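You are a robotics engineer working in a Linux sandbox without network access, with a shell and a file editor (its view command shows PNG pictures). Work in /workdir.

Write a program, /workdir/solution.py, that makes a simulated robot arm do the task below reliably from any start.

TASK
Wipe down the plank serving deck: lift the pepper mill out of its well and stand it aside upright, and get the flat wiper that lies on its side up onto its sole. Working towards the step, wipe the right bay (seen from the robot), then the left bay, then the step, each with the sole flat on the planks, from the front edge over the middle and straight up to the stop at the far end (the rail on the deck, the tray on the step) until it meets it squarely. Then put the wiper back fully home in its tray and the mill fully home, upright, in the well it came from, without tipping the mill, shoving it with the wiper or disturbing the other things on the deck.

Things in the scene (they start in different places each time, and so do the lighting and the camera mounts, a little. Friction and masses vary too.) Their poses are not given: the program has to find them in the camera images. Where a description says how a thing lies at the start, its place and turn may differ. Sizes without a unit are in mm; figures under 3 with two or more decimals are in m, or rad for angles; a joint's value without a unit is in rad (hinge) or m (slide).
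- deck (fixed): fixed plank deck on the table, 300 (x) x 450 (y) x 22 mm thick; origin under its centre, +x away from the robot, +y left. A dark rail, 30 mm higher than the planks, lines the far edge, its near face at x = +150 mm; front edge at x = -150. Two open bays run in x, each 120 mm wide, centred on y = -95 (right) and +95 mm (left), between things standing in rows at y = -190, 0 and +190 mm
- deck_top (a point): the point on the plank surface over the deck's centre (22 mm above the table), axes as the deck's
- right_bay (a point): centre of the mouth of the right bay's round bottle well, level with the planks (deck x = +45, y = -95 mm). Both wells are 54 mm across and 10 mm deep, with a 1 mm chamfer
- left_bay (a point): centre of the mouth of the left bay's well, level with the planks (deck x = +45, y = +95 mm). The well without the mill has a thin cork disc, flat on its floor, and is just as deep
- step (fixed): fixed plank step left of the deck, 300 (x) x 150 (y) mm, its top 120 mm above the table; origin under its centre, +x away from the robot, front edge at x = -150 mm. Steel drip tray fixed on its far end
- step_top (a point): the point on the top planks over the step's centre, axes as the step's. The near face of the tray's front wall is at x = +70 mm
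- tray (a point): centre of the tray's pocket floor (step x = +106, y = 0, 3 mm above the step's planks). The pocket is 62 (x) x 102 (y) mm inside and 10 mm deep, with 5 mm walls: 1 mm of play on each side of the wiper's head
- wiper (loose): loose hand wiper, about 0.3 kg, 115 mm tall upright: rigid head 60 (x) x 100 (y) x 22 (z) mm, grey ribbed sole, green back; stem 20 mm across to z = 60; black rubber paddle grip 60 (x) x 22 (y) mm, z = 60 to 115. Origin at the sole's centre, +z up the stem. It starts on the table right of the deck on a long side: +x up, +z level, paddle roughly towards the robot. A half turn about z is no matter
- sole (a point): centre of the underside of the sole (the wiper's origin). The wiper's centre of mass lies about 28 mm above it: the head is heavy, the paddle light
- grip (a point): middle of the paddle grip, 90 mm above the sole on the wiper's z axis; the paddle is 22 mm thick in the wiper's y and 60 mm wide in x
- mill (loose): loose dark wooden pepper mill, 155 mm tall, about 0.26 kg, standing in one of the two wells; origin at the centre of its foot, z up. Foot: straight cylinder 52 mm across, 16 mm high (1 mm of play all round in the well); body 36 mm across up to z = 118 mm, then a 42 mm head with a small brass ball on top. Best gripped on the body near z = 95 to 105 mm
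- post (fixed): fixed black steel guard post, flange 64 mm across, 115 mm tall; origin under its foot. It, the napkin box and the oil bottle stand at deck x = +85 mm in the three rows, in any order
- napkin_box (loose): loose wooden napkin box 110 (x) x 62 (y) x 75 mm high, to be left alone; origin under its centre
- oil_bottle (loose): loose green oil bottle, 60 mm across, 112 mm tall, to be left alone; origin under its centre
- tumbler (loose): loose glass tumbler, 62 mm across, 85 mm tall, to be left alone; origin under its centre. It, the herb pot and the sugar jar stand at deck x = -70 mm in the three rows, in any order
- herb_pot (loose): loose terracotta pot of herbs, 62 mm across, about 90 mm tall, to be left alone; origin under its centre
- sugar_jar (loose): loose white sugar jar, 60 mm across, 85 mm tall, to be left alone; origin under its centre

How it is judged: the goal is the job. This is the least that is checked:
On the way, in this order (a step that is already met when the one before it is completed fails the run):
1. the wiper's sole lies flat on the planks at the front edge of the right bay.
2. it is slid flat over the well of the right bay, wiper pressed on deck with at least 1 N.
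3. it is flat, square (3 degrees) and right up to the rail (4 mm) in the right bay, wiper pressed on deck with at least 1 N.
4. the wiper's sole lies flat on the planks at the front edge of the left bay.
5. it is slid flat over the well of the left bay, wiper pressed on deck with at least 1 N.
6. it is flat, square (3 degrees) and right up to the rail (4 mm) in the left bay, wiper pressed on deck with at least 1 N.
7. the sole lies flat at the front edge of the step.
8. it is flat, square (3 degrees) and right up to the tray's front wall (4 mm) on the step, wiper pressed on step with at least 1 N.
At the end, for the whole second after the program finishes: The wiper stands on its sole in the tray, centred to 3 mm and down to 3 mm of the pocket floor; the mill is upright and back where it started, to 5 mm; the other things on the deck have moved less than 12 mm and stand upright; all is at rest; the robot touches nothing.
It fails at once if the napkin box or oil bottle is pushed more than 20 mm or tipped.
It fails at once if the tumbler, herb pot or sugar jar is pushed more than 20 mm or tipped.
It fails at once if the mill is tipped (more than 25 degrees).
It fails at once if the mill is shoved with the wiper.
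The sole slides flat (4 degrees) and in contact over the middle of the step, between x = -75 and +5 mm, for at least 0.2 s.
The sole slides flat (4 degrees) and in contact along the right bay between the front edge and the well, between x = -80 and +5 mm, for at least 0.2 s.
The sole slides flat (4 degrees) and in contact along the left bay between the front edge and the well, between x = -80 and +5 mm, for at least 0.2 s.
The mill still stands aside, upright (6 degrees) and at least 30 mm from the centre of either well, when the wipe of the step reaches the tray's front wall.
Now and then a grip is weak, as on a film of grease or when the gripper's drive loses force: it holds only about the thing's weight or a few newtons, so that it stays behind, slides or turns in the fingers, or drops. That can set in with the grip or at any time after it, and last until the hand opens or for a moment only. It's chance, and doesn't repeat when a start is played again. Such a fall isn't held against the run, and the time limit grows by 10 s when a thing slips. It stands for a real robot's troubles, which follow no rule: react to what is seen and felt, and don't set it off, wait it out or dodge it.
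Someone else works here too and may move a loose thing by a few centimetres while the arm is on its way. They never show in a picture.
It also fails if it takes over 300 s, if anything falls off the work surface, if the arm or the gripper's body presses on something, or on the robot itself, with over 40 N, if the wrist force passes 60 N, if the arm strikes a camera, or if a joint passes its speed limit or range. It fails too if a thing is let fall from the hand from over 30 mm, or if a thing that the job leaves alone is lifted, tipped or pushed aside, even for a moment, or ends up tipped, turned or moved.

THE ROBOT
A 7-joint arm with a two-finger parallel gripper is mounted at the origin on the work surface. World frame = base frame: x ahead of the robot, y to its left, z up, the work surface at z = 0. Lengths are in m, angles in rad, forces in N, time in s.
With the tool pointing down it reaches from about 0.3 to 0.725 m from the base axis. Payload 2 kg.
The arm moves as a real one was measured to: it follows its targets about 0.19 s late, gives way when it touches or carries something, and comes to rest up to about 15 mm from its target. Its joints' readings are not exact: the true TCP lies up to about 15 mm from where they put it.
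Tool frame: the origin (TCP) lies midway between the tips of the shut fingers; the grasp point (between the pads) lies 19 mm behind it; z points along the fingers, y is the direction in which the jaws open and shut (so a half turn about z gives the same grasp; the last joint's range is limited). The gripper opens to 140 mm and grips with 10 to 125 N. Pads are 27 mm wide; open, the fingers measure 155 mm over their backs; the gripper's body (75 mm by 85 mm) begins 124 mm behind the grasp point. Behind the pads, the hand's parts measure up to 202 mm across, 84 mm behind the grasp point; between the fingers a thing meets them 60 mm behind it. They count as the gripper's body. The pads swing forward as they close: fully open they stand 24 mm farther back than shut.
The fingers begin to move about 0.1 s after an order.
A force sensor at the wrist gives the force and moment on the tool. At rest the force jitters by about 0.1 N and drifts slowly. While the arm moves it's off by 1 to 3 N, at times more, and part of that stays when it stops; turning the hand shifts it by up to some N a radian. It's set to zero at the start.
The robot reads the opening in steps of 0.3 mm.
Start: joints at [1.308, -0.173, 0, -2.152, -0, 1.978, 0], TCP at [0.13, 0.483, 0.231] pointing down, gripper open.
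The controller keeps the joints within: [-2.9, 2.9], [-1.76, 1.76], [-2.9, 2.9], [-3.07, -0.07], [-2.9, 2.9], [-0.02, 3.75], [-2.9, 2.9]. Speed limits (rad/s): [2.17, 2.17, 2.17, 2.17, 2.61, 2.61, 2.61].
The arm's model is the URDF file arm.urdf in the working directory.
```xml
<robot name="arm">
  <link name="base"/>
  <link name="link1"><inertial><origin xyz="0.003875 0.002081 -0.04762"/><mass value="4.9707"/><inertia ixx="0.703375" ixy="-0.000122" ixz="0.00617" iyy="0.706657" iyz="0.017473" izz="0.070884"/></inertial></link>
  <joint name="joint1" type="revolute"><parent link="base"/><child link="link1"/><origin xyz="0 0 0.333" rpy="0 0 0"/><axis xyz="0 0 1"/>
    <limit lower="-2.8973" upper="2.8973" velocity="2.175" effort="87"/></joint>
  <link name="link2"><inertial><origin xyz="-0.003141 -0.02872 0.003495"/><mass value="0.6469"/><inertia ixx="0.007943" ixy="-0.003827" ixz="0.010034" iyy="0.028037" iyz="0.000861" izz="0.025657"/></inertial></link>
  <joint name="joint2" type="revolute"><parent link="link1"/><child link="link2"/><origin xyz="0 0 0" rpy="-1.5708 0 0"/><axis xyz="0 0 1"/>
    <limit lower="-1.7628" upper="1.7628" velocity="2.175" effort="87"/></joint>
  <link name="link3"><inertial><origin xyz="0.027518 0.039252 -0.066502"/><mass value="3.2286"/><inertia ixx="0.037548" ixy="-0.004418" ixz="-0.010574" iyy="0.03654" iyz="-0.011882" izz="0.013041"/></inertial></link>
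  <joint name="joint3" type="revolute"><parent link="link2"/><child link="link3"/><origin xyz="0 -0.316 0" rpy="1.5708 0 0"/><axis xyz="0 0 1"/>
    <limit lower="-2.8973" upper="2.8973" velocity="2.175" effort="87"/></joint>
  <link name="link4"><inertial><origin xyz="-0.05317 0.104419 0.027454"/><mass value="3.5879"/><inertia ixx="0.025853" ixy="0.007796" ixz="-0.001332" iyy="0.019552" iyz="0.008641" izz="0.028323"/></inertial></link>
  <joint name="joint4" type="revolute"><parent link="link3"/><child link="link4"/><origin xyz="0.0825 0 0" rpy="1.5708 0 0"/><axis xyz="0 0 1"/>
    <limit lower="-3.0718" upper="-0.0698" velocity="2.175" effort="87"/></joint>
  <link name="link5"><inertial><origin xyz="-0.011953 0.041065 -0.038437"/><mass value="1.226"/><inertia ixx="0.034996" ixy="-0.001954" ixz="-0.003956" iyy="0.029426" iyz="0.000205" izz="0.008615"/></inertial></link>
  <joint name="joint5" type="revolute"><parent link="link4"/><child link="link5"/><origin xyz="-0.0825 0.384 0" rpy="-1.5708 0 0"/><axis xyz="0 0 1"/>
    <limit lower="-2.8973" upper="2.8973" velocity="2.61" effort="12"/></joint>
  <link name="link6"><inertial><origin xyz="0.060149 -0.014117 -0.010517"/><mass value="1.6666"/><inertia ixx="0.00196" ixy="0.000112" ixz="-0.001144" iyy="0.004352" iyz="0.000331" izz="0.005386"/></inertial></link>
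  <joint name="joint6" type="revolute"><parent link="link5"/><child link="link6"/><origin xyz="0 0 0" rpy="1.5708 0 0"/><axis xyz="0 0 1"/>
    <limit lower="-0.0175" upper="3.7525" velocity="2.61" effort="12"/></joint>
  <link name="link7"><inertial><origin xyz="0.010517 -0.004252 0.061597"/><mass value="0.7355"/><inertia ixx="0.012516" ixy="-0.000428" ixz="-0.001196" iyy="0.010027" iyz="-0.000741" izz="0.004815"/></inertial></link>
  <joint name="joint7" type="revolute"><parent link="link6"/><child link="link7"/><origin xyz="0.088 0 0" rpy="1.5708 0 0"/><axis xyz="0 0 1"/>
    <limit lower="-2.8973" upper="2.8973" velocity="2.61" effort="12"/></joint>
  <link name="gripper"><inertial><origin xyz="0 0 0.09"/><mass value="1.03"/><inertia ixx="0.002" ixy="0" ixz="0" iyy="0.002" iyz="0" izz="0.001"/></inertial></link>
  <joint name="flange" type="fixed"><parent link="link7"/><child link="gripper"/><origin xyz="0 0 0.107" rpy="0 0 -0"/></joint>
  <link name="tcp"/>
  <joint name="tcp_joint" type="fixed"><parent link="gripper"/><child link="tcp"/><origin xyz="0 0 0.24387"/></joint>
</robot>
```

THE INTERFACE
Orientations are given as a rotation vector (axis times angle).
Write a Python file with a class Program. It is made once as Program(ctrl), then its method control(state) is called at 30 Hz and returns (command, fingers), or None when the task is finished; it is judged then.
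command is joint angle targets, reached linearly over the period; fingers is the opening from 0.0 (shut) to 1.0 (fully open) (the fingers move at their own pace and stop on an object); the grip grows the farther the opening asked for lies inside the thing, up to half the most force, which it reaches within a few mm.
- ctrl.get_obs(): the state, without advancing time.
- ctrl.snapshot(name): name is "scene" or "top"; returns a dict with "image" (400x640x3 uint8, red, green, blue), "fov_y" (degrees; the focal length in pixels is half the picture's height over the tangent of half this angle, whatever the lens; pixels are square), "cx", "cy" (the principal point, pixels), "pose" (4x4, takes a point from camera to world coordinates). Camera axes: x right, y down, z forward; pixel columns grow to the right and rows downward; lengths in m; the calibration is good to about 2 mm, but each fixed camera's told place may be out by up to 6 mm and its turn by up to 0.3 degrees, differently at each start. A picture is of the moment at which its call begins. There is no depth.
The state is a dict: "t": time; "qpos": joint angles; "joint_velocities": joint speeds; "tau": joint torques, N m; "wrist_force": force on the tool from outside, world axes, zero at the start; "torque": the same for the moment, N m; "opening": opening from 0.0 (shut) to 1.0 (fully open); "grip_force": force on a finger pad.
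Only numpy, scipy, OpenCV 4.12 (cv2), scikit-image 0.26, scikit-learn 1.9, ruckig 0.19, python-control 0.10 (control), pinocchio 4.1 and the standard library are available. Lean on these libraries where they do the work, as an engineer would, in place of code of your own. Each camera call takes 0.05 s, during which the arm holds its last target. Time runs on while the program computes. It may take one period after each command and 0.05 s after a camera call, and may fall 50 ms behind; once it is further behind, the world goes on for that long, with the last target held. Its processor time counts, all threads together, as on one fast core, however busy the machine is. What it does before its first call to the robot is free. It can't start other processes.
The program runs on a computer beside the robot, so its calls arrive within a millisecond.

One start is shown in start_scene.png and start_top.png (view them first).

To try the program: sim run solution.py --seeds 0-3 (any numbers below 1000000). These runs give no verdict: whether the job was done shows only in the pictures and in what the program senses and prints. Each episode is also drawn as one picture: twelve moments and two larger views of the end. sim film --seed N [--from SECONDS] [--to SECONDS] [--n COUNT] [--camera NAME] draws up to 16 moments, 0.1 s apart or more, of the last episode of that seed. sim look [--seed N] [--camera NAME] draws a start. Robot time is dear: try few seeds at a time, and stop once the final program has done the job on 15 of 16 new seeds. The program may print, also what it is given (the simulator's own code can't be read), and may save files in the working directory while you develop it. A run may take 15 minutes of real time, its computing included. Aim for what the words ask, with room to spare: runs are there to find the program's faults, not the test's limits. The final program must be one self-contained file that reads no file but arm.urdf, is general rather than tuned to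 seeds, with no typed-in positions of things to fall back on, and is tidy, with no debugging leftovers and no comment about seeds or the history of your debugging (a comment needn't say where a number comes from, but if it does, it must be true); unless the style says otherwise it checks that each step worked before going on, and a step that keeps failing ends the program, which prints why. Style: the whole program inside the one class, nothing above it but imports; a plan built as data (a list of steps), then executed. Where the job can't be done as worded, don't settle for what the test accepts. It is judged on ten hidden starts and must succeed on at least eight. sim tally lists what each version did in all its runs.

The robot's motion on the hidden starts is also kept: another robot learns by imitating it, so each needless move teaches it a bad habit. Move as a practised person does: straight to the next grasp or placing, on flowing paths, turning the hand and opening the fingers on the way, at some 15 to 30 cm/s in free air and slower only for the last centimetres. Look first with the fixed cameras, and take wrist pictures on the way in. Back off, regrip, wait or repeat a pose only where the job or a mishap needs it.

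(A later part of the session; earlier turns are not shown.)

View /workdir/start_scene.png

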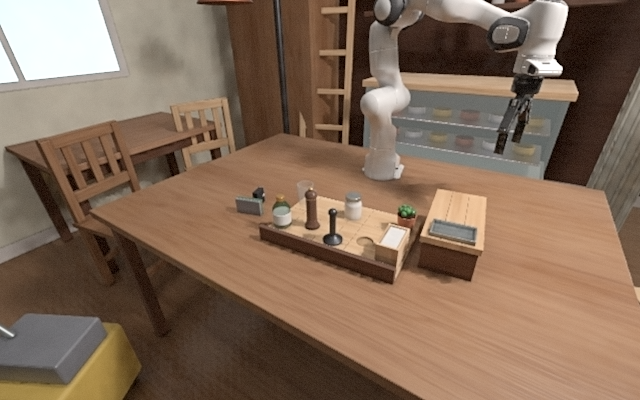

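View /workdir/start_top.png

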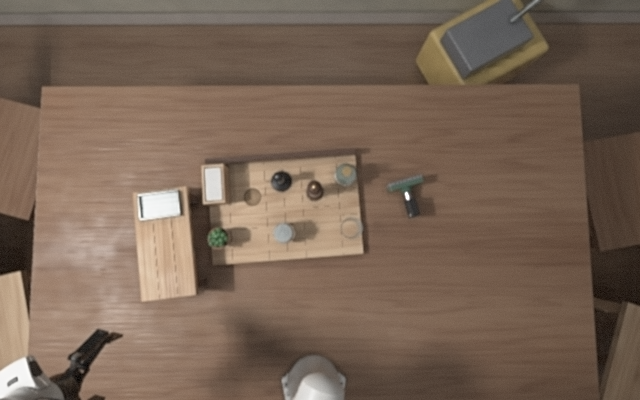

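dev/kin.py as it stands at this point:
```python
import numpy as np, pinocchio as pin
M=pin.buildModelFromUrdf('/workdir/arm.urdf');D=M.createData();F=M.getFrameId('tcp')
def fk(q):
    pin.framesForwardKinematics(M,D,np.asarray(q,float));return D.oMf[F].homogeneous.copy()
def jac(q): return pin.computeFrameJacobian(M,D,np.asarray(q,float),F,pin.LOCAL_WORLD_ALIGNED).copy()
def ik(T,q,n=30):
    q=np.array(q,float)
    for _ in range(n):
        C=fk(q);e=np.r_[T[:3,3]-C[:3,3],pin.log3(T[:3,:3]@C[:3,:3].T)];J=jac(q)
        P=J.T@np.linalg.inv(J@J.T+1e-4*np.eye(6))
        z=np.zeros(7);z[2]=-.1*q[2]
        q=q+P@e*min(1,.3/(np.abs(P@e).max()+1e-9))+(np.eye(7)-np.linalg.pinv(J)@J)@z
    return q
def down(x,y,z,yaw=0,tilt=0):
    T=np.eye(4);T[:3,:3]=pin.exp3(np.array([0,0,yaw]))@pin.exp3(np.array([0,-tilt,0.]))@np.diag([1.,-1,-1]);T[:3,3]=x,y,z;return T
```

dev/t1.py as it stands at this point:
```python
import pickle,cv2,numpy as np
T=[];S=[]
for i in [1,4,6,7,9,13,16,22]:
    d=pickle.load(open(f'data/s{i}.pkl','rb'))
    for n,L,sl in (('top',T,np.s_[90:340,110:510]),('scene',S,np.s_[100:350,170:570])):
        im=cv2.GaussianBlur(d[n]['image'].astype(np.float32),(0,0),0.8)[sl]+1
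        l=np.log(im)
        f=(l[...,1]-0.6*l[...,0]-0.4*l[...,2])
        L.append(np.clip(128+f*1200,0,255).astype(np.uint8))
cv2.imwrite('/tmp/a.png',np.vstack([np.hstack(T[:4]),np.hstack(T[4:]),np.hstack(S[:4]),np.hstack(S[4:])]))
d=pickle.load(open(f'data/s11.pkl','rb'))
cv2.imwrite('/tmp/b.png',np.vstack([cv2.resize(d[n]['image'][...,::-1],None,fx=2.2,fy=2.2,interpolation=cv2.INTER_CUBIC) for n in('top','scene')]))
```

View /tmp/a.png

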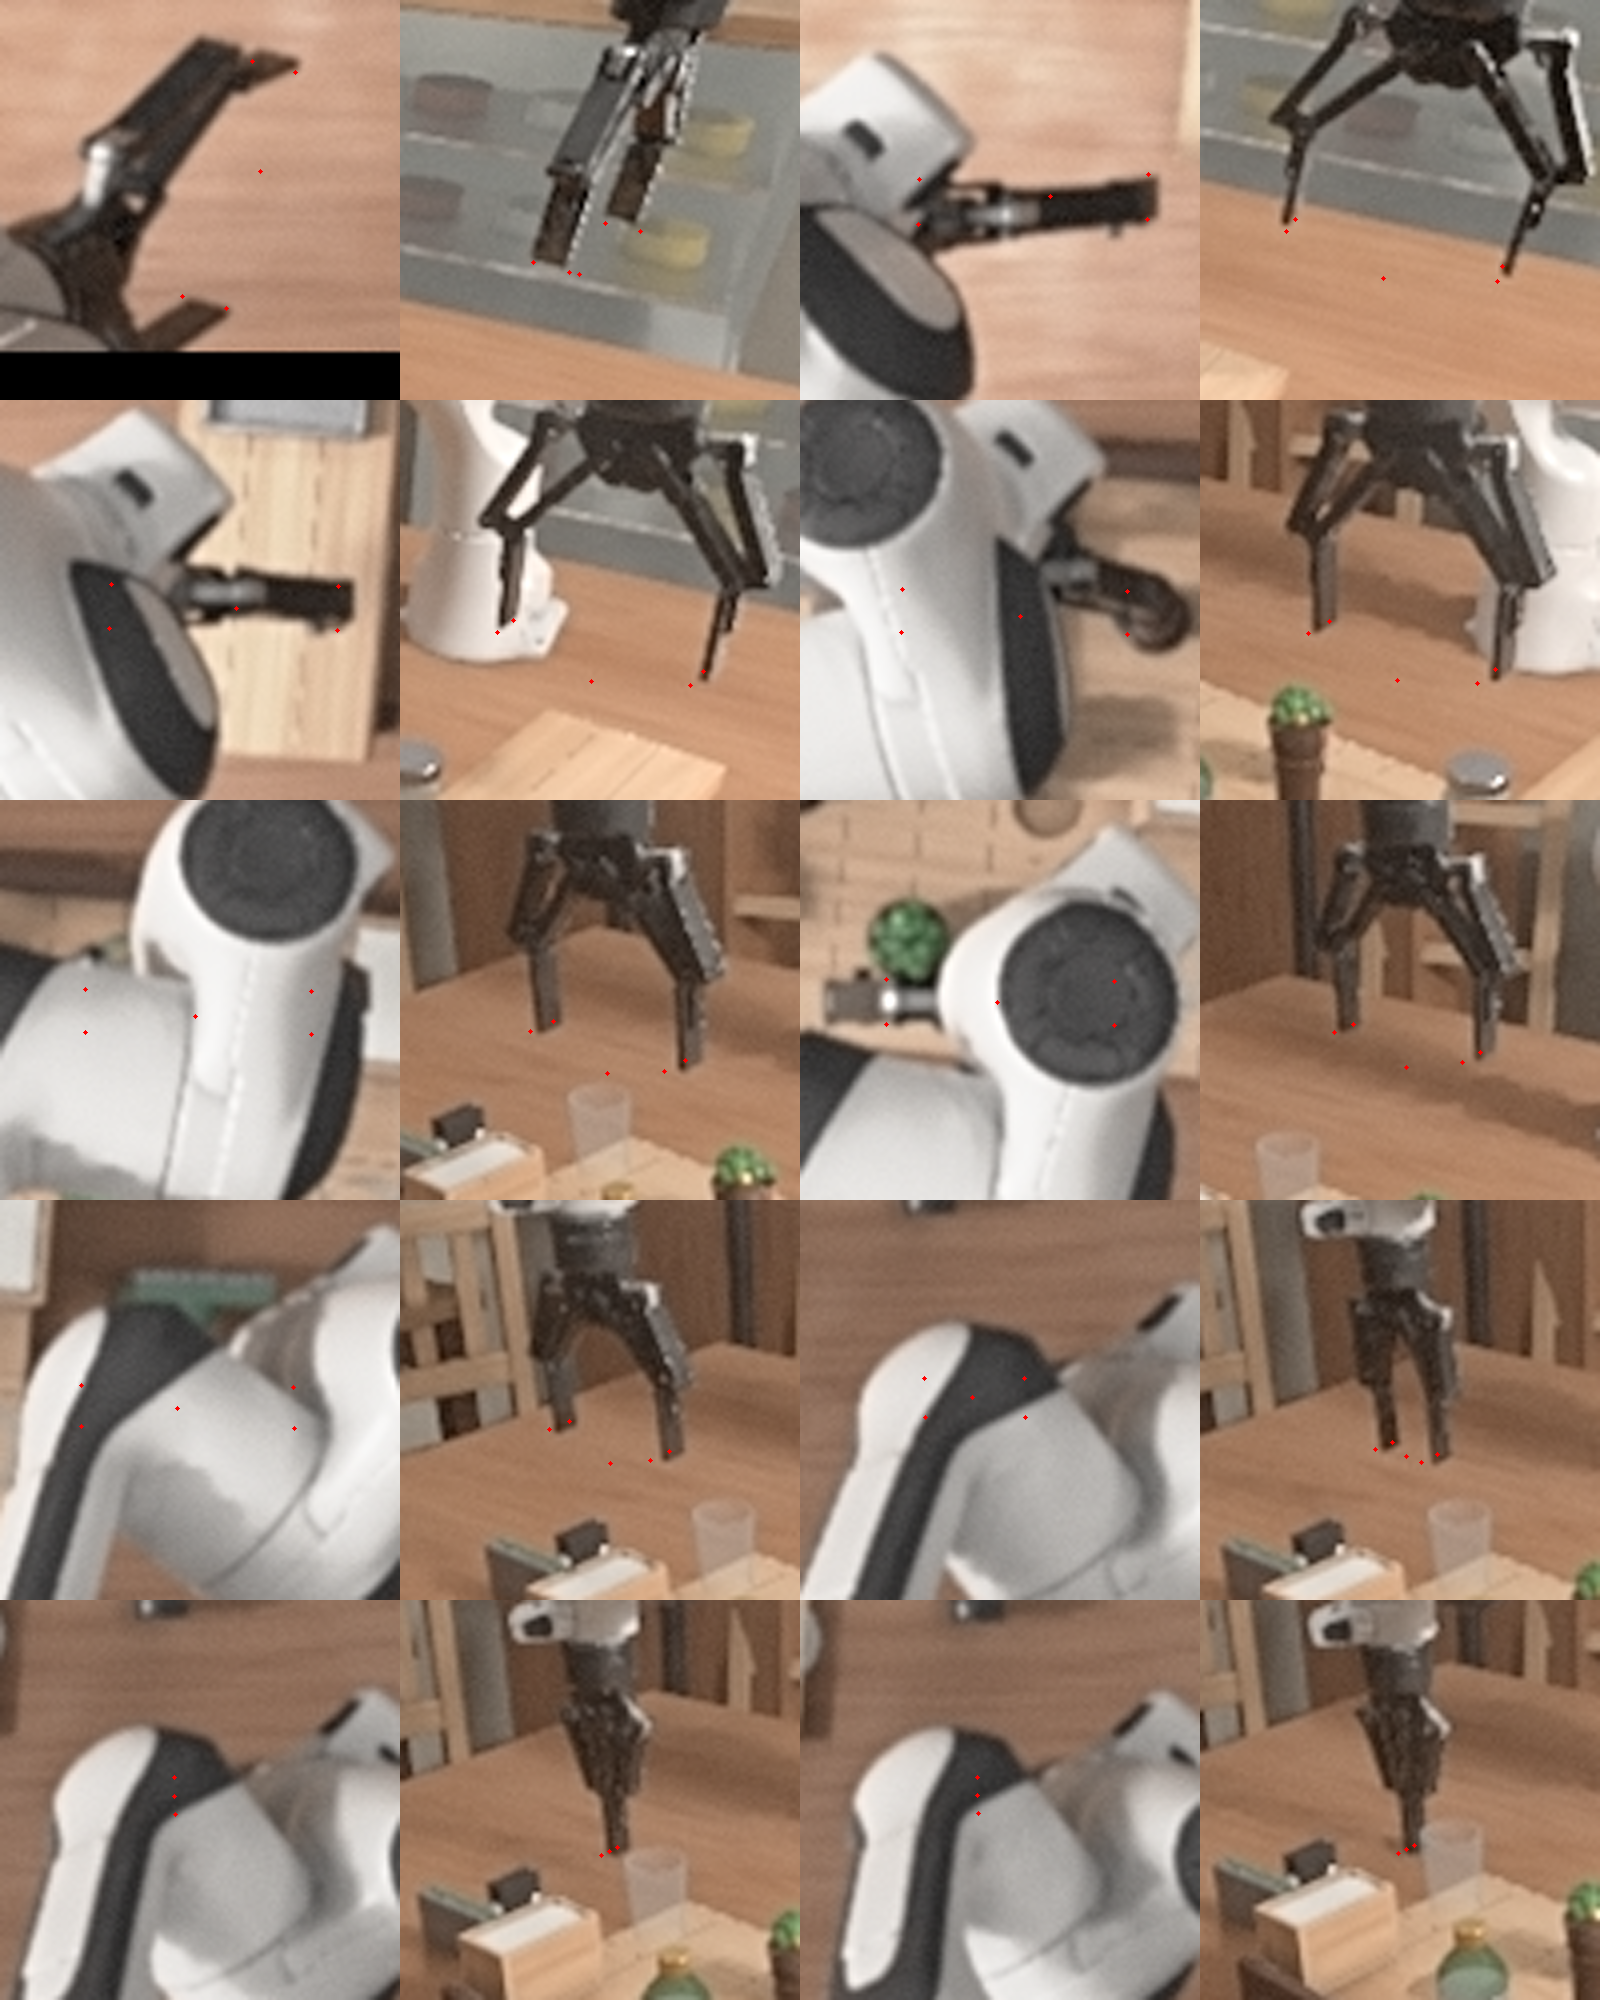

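```bash
cd /workdir/dev; cat > a2.py <<'E'
import pickle,numpy as np,pinocchio as pin,matplotlib;matplotlib.use('Agg');import matplotlib.pyplot as plt
from kin import *
from scipy.optimize import least_squares
np.set_printoptions(precision=3,suppress=True,linewidth=200)
log,pics=pickle.load(open('id0.pkl','rb'))
t=np.array([l[0]['t'] for l in log]);q=np.array([l[0]['qpos'] for l in log]);qd=np.array([l[1] for l in log]);v=np.array([l[0]['joint_velocities'] for l in log]);tau=np.array([l[0]['tau'] for l in log]);Fw=np.array([l[0]['wrist_force'] for l in log]);Tw=np.array([l[0]['torque'] for l in log])
g=np.array([pin.computeGeneralizedGravity(M,D,x).copy() for x in q])
a=np.gradient(v,t,axis=0)
J=np.array([jac(x) for x in q])
qdp=np.r_[qd[:1],qd[:-1]]
fig,ax=plt.subplots(9,1,figsize=(18,20))
for j in range(7):
    ax[j].plot(t,tau[:,j]-g[:,j]);ax[j].plot(t,(qdp-q)[:,j]*20);ax[j].plot(t,v[:,j]*3);ax[j].grid()
ax[7].plot(t,Fw);ax[8].plot(t,Tw);plt.tight_layout();plt.savefig('/tmp/a.png',dpi=80)
vd=np.gradient(qdp,t,axis=0)
# regress tau-g = K e - D v
for off in (0,):
  Jf=J.copy()
  rows=[];y=[]
  for k in range(len(t)):
    Jk=J[k].copy();T=fk(q[k])
    for name,Jx in (('fl',None),):
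        r=-.24387*T[:3,2];Jk[:3]+=np.cross(Jk[3:].T,r).T
    e=qdp[k]-q[k]
    A=np.c_[np.diag(e),-np.diag(v[k]),Jk[:3].T@Jk[:3]@e,Jk[3:].T@Jk[3:]@e,-Jk[:3].T@Jk[:3]@v[k],-Jk[3:].T@Jk[3:]@v[k],np.diag(vd[k])]
    rows.append(A);y.append(tau[k]-g[k])
  A=np.concatenate(rows);y=np.concatenate(y)
  for AA in (A,A[:,:18]):
    x=np.linalg.lstsq(AA,y,rcond=None)[0];print(x,(AA@x-y).reshape(-1,7).std(0))
E
python a2.py
```

View /tmp/a.png

```text
[ 42.026  43.798  51.958  33.259  40.126  24.041  15.026   4.052   8.806   5.578   6.775  -1.656   2.946   1.728 295.464   9.25   39.904   1.741  -5.197  -4.068  -6.269  -3.117  -3.475  -0.957
  -1.269] [0.13  0.226 0.259 0.231 0.042 0.08  0.033]
[ 23.798  33.199  51.642  20.53   44.352  24.537  12.276   4.789   8.862   7.142   5.491  -1.26    3.629   2.11  283.724   5.461  38.785   1.048] [0.315 0.412 0.236 0.347 0.059 0.108 0.109]
```

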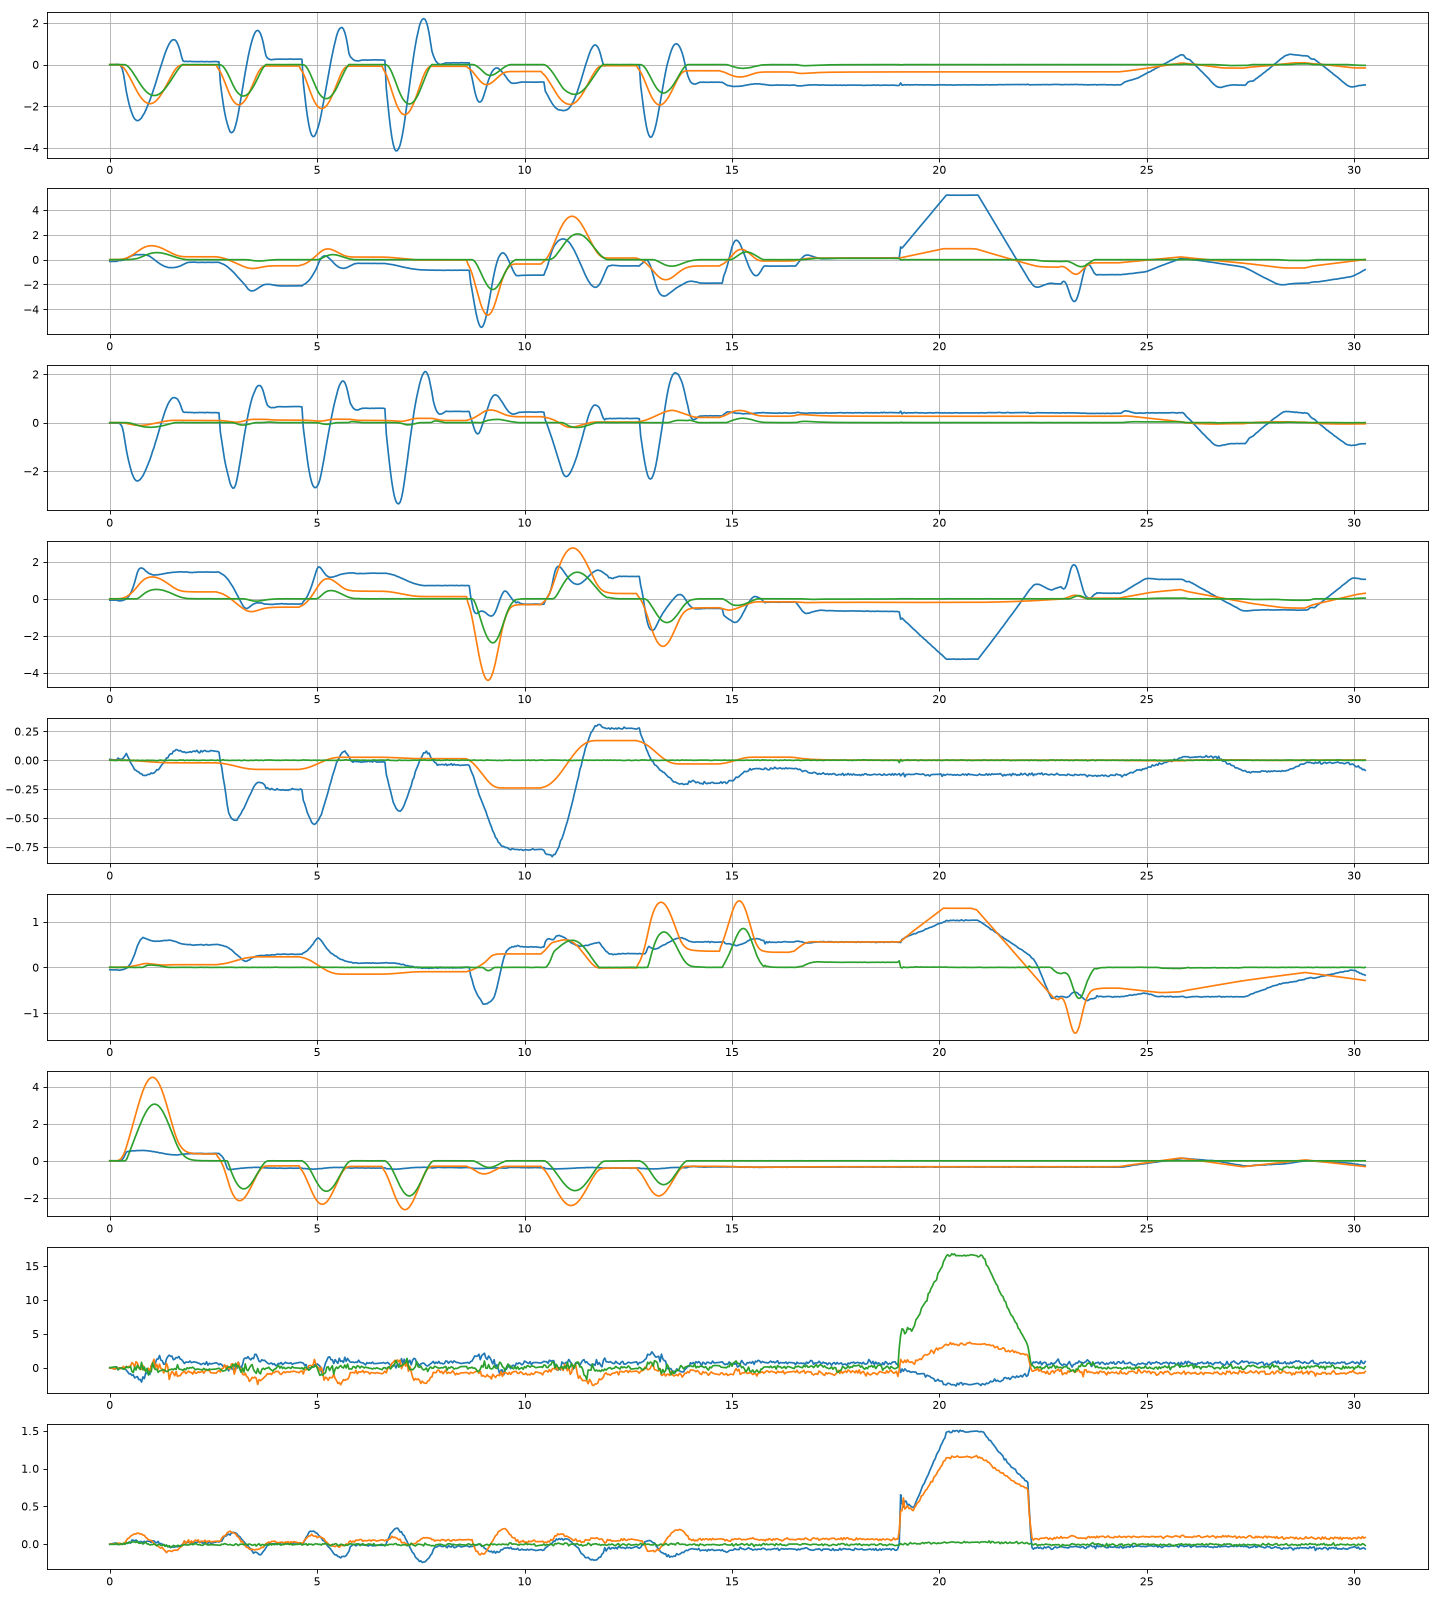

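```bash
cd /workdir/dev; cat > a3.py <<'E'
import pickle,numpy as np,pinocchio as pin,sys
from kin import *
np.set_printoptions(precision=3,suppress=True,linewidth=200)
log,pics=pickle.load(open('id0.pkl','rb'))
t=np.array([l[0]['t'] for l in log]);q=np.array([l[0]['qpos'] for l in log]);qd=np.array([l[1] for l in log]);v=np.array([l[0]['joint_velocities'] for l in log]);tau=np.array([l[0]['tau'] for l in log]);Fw=np.array([l[0]['wrist_force'] for l in log]);Tw=np.array([l[0]['torque'] for l in log])
g=np.array([pin.computeGeneralizedGravity(M,D,x).copy() for x in q])
a=np.gradient(v,t,axis=0)
J=np.array([jac(x) for x in q]);Z=np.array([fk(x)[:3,2] for x in q])
tt=np.r_[t[1:],t[-1]+1/30]
res=[]
for dl in (0,.01,.02,.03,.04,.05,.06,.08):
 qdp=np.array([np.interp(t-dl,tt,qd[:,j]) for j in range(7)]).T
 for off in (0,.1,.17,.24387):
  rows=[];y=[]
  for k in range(len(t)):
    Jk=J[k].copy();Jk[:3]+=np.cross(Jk[3:].T,-off*Z[k]).T
    e=qdp[k]-q[k]
    rows.append(np.c_[np.diag(e),-np.diag(v[k]),Jk[:3].T@Jk[:3]@e,Jk[3:].T@Jk[3:]@e,-Jk[:3].T@Jk[:3]@v[k],-Jk[3:].T@Jk[3:]@v[k]]);y.append(tau[k]-g[k])
  A=np.concatenate(rows);y=np.concatenate(y)
  x=np.linalg.lstsq(A,y,rcond=None)[0];res.append(((A@x-y).std(),dl,off,x))
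for r in sorted(res,key=lambda r:r[0])[:5]:print(r)
rn=np.array([pin.rnea(M,D,q[k],v[k],a[k]).copy() for k in range(len(t))])
for j in range(7):
    m=(abs(v[:,j])>.012)&((t<19)|(t>22.5))
    if m.sum()<10: continue
    A=np.c_[np.sign(v[m,j]),v[m,j],a[m,j],np.ones(m.sum())];y=(tau-rn)[m,j]
    x=np.linalg.lstsq(A,y,rcond=None)[0];print(j,x,(A@x-y).std())
for k in np.nonzero((t>18.8)&(t<22.5))[0][::4]: print(round(t[k],2),Fw[k],Tw[k],np.linalg.lstsq(J[k].T,-(tau-g)[k],rcond=None)[0])
E
python a3.py
```

```text
(np.float64(0.06782241221067584), 0.06, 0.24387, array([ 38.348,  30.689,  52.53 ,  26.52 ,  36.834,  25.121,  11.301,   5.626,   7.595,   7.051,   6.374,  -1.5  ,   2.865,   1.529, 390.679,  13.203,  35.887,   1.746]))
(np.float64(0.09153371489048043), 0.05, 0.24387, array([ 36.068,  31.611,  52.433,  25.963,  37.979,  25.032,  11.774,   5.639,   7.914,   7.253,   6.387,  -1.291,   3.015,   1.677, 372.858,  12.003,  37.145,   1.708]))
(np.float64(0.09475115039239235), 0.08, 0.24387, array([ 41.729,  28.877,  52.848,  26.819,  35.317,  25.348,  10.319,   5.294,   6.939,   6.379,   6.087,  -2.064,   2.512,   1.228, 420.301,  14.908,  31.785,   1.664]))
(np.float64(0.12158921645239378), 0.06, 0.17, array([ 39.146,  38.72 ,  51.559,  23.325,  33.057,  25.809,  13.043,   5.506,   8.075,   4.322,   6.472,  17.63 ,   3.446,   1.749, 370.227,  10.567,  34.601,   1.367]))
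(np.float64(0.12462592970754803), 0.04, 0.24387, array([ 33.713,  32.295,  52.343,  25.162,  39.204,  24.96 ,  12.144,   5.593,   8.193,   7.377,   6.331,  -1.158,   3.162,   1.815, 355.241,  10.734,  38.152,   1.634]))
0 [ 0.648  0.262  0.212 -0.214] 0.11373578233403077
1 [ 1.008  0.047  0.21  -1.005] 0.1267019624806909
2 [ 0.616  0.972  0.124 -0.215] 0.07960459250736106
3 [ 0.933 -0.063  0.111  0.418] 0.1286673485518123
5 [ 0.606 -0.067  0.034 -0.038] 0.020192502795891912
6 [0.404 0.037 0.04  0.017] 0.014093764746577338
18.83 [ 0.549 -0.357  0.182] [-0.081  0.044 -0.01 ] [ 2.784 -1.098  1.907  0.63   1.849 -0.446]
18.97 [ 0.509 -0.53  -0.038] [-0.083  0.067 -0.017] [ 2.833 -1.106  1.91   0.617  1.891 -0.455]
19.1 [-0.181  0.875  5.74 ] [ 0.539  0.442 -0.008] [ 2.538 -0.683  3.876  0.654  1.907 -0.443]
19.23 [-0.56   1.176  5.923] [ 0.508  0.507 -0.017] [ 2.375 -0.545  5.283  0.735  1.977 -0.456]
19.37 [-0.591  0.69   5.818] [0.482 0.44  0.003] [ 2.299 -0.394  6.677  0.807  2.059 -0.463]
19.5 [-0.891  1.168  7.65 ] [0.633 0.555 0.004] [ 2.113 -0.181  8.081  0.873  2.082 -0.45 ]
19.63 [-0.878  1.835  9.378] [0.8   0.677 0.004] [ 2.002 -0.003  9.444  0.933  2.137 -0.458]
19.77 [-1.246  2.127 11.117] [0.968 0.787 0.018] [ 1.811  0.199 10.855  1.023  2.153 -0.451]
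19.9 [-1.993  2.596 12.736] [1.128 0.903 0.009] [ 1.69   0.449 12.239  1.038  2.241 -0.467]
20.03 [-1.954  2.863 14.59 ] [1.305 1.023 0.011] [ 1.533  0.611 13.636  1.119  2.281 -0.454]
20.17 [-2.537  3.456 16.439] [1.481 1.142 0.013] [ 1.393  0.802 15.062  1.205  2.331 -0.455]
20.3 [-2.53   3.432 16.793] [1.48  1.166 0.026] [ 1.401  0.8   15.04   1.202  2.33  -0.455]
20.43 [-2.278  3.357 16.531] [1.503 1.168 0.023] [ 1.428  0.778 15.07   1.211  2.354 -0.462]
20.57 [-2.539  3.487 16.487] [1.502 1.152 0.018] [ 1.382  0.818 15.041  1.189  2.331 -0.455]
20.7 [-2.491  3.622 16.522] [1.484 1.153 0.019] [ 1.388  0.806 15.063  1.197  2.337 -0.452]
20.93 [-2.315  3.443 16.319] [1.494 1.14  0.025] [ 1.378  0.788 15.065  1.217  2.316 -0.447]
21.07 [-2.421  3.489 16.12 ] [1.483 1.112 0.026] [ 1.588  0.543 13.091  1.1    2.252 -0.458]
21.2 [-2.226  3.425 14.539] [1.374 1.081 0.041] [ 1.754  0.269 11.124  0.993  2.169 -0.448]
21.33 [-1.647  2.951 12.792] [1.293 1.014 0.014] [ 1.931  0.042  9.113  0.869  2.076 -0.449]
21.47 [-2.057  2.747 11.049] [1.206 0.948 0.002] [ 2.067 -0.141  7.127  0.714  1.985 -0.458]
21.6 [-1.454  2.404  9.699] [1.126 0.903 0.027] [ 2.219 -0.365  5.176  0.63   1.863 -0.451]
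21.73 [-1.507  2.468  7.72 ] [1.018 0.843 0.011] [ 2.378 -0.572  3.208  0.507  1.769 -0.451]
21.87 [-1.207  2.203  6.495] [0.948 0.803 0.033] [ 2.54  -0.783  1.224  0.374  1.689 -0.457]
22.0 [-1.361  2.074  4.862] [0.879 0.766 0.022] [ 2.622 -0.907 -0.692  0.224  1.581 -0.454]
22.13 [-1.128  1.832  3.174] [0.815 0.717 0.008] [ 2.709 -1.08  -2.7    0.084  1.44  -0.45 ]
22.27 [ 0.848 -0.51   0.25 ] [-0.07   0.05  -0.013] [ 2.817 -1.097 -4.429 -0.112  1.332 -0.46 ]
22.4 [ 0.595 -0.499 -0.011] [-0.057  0.056 -0.011] [ 2.705 -0.984 -5.232 -0.397  1.142 -0.458]
```

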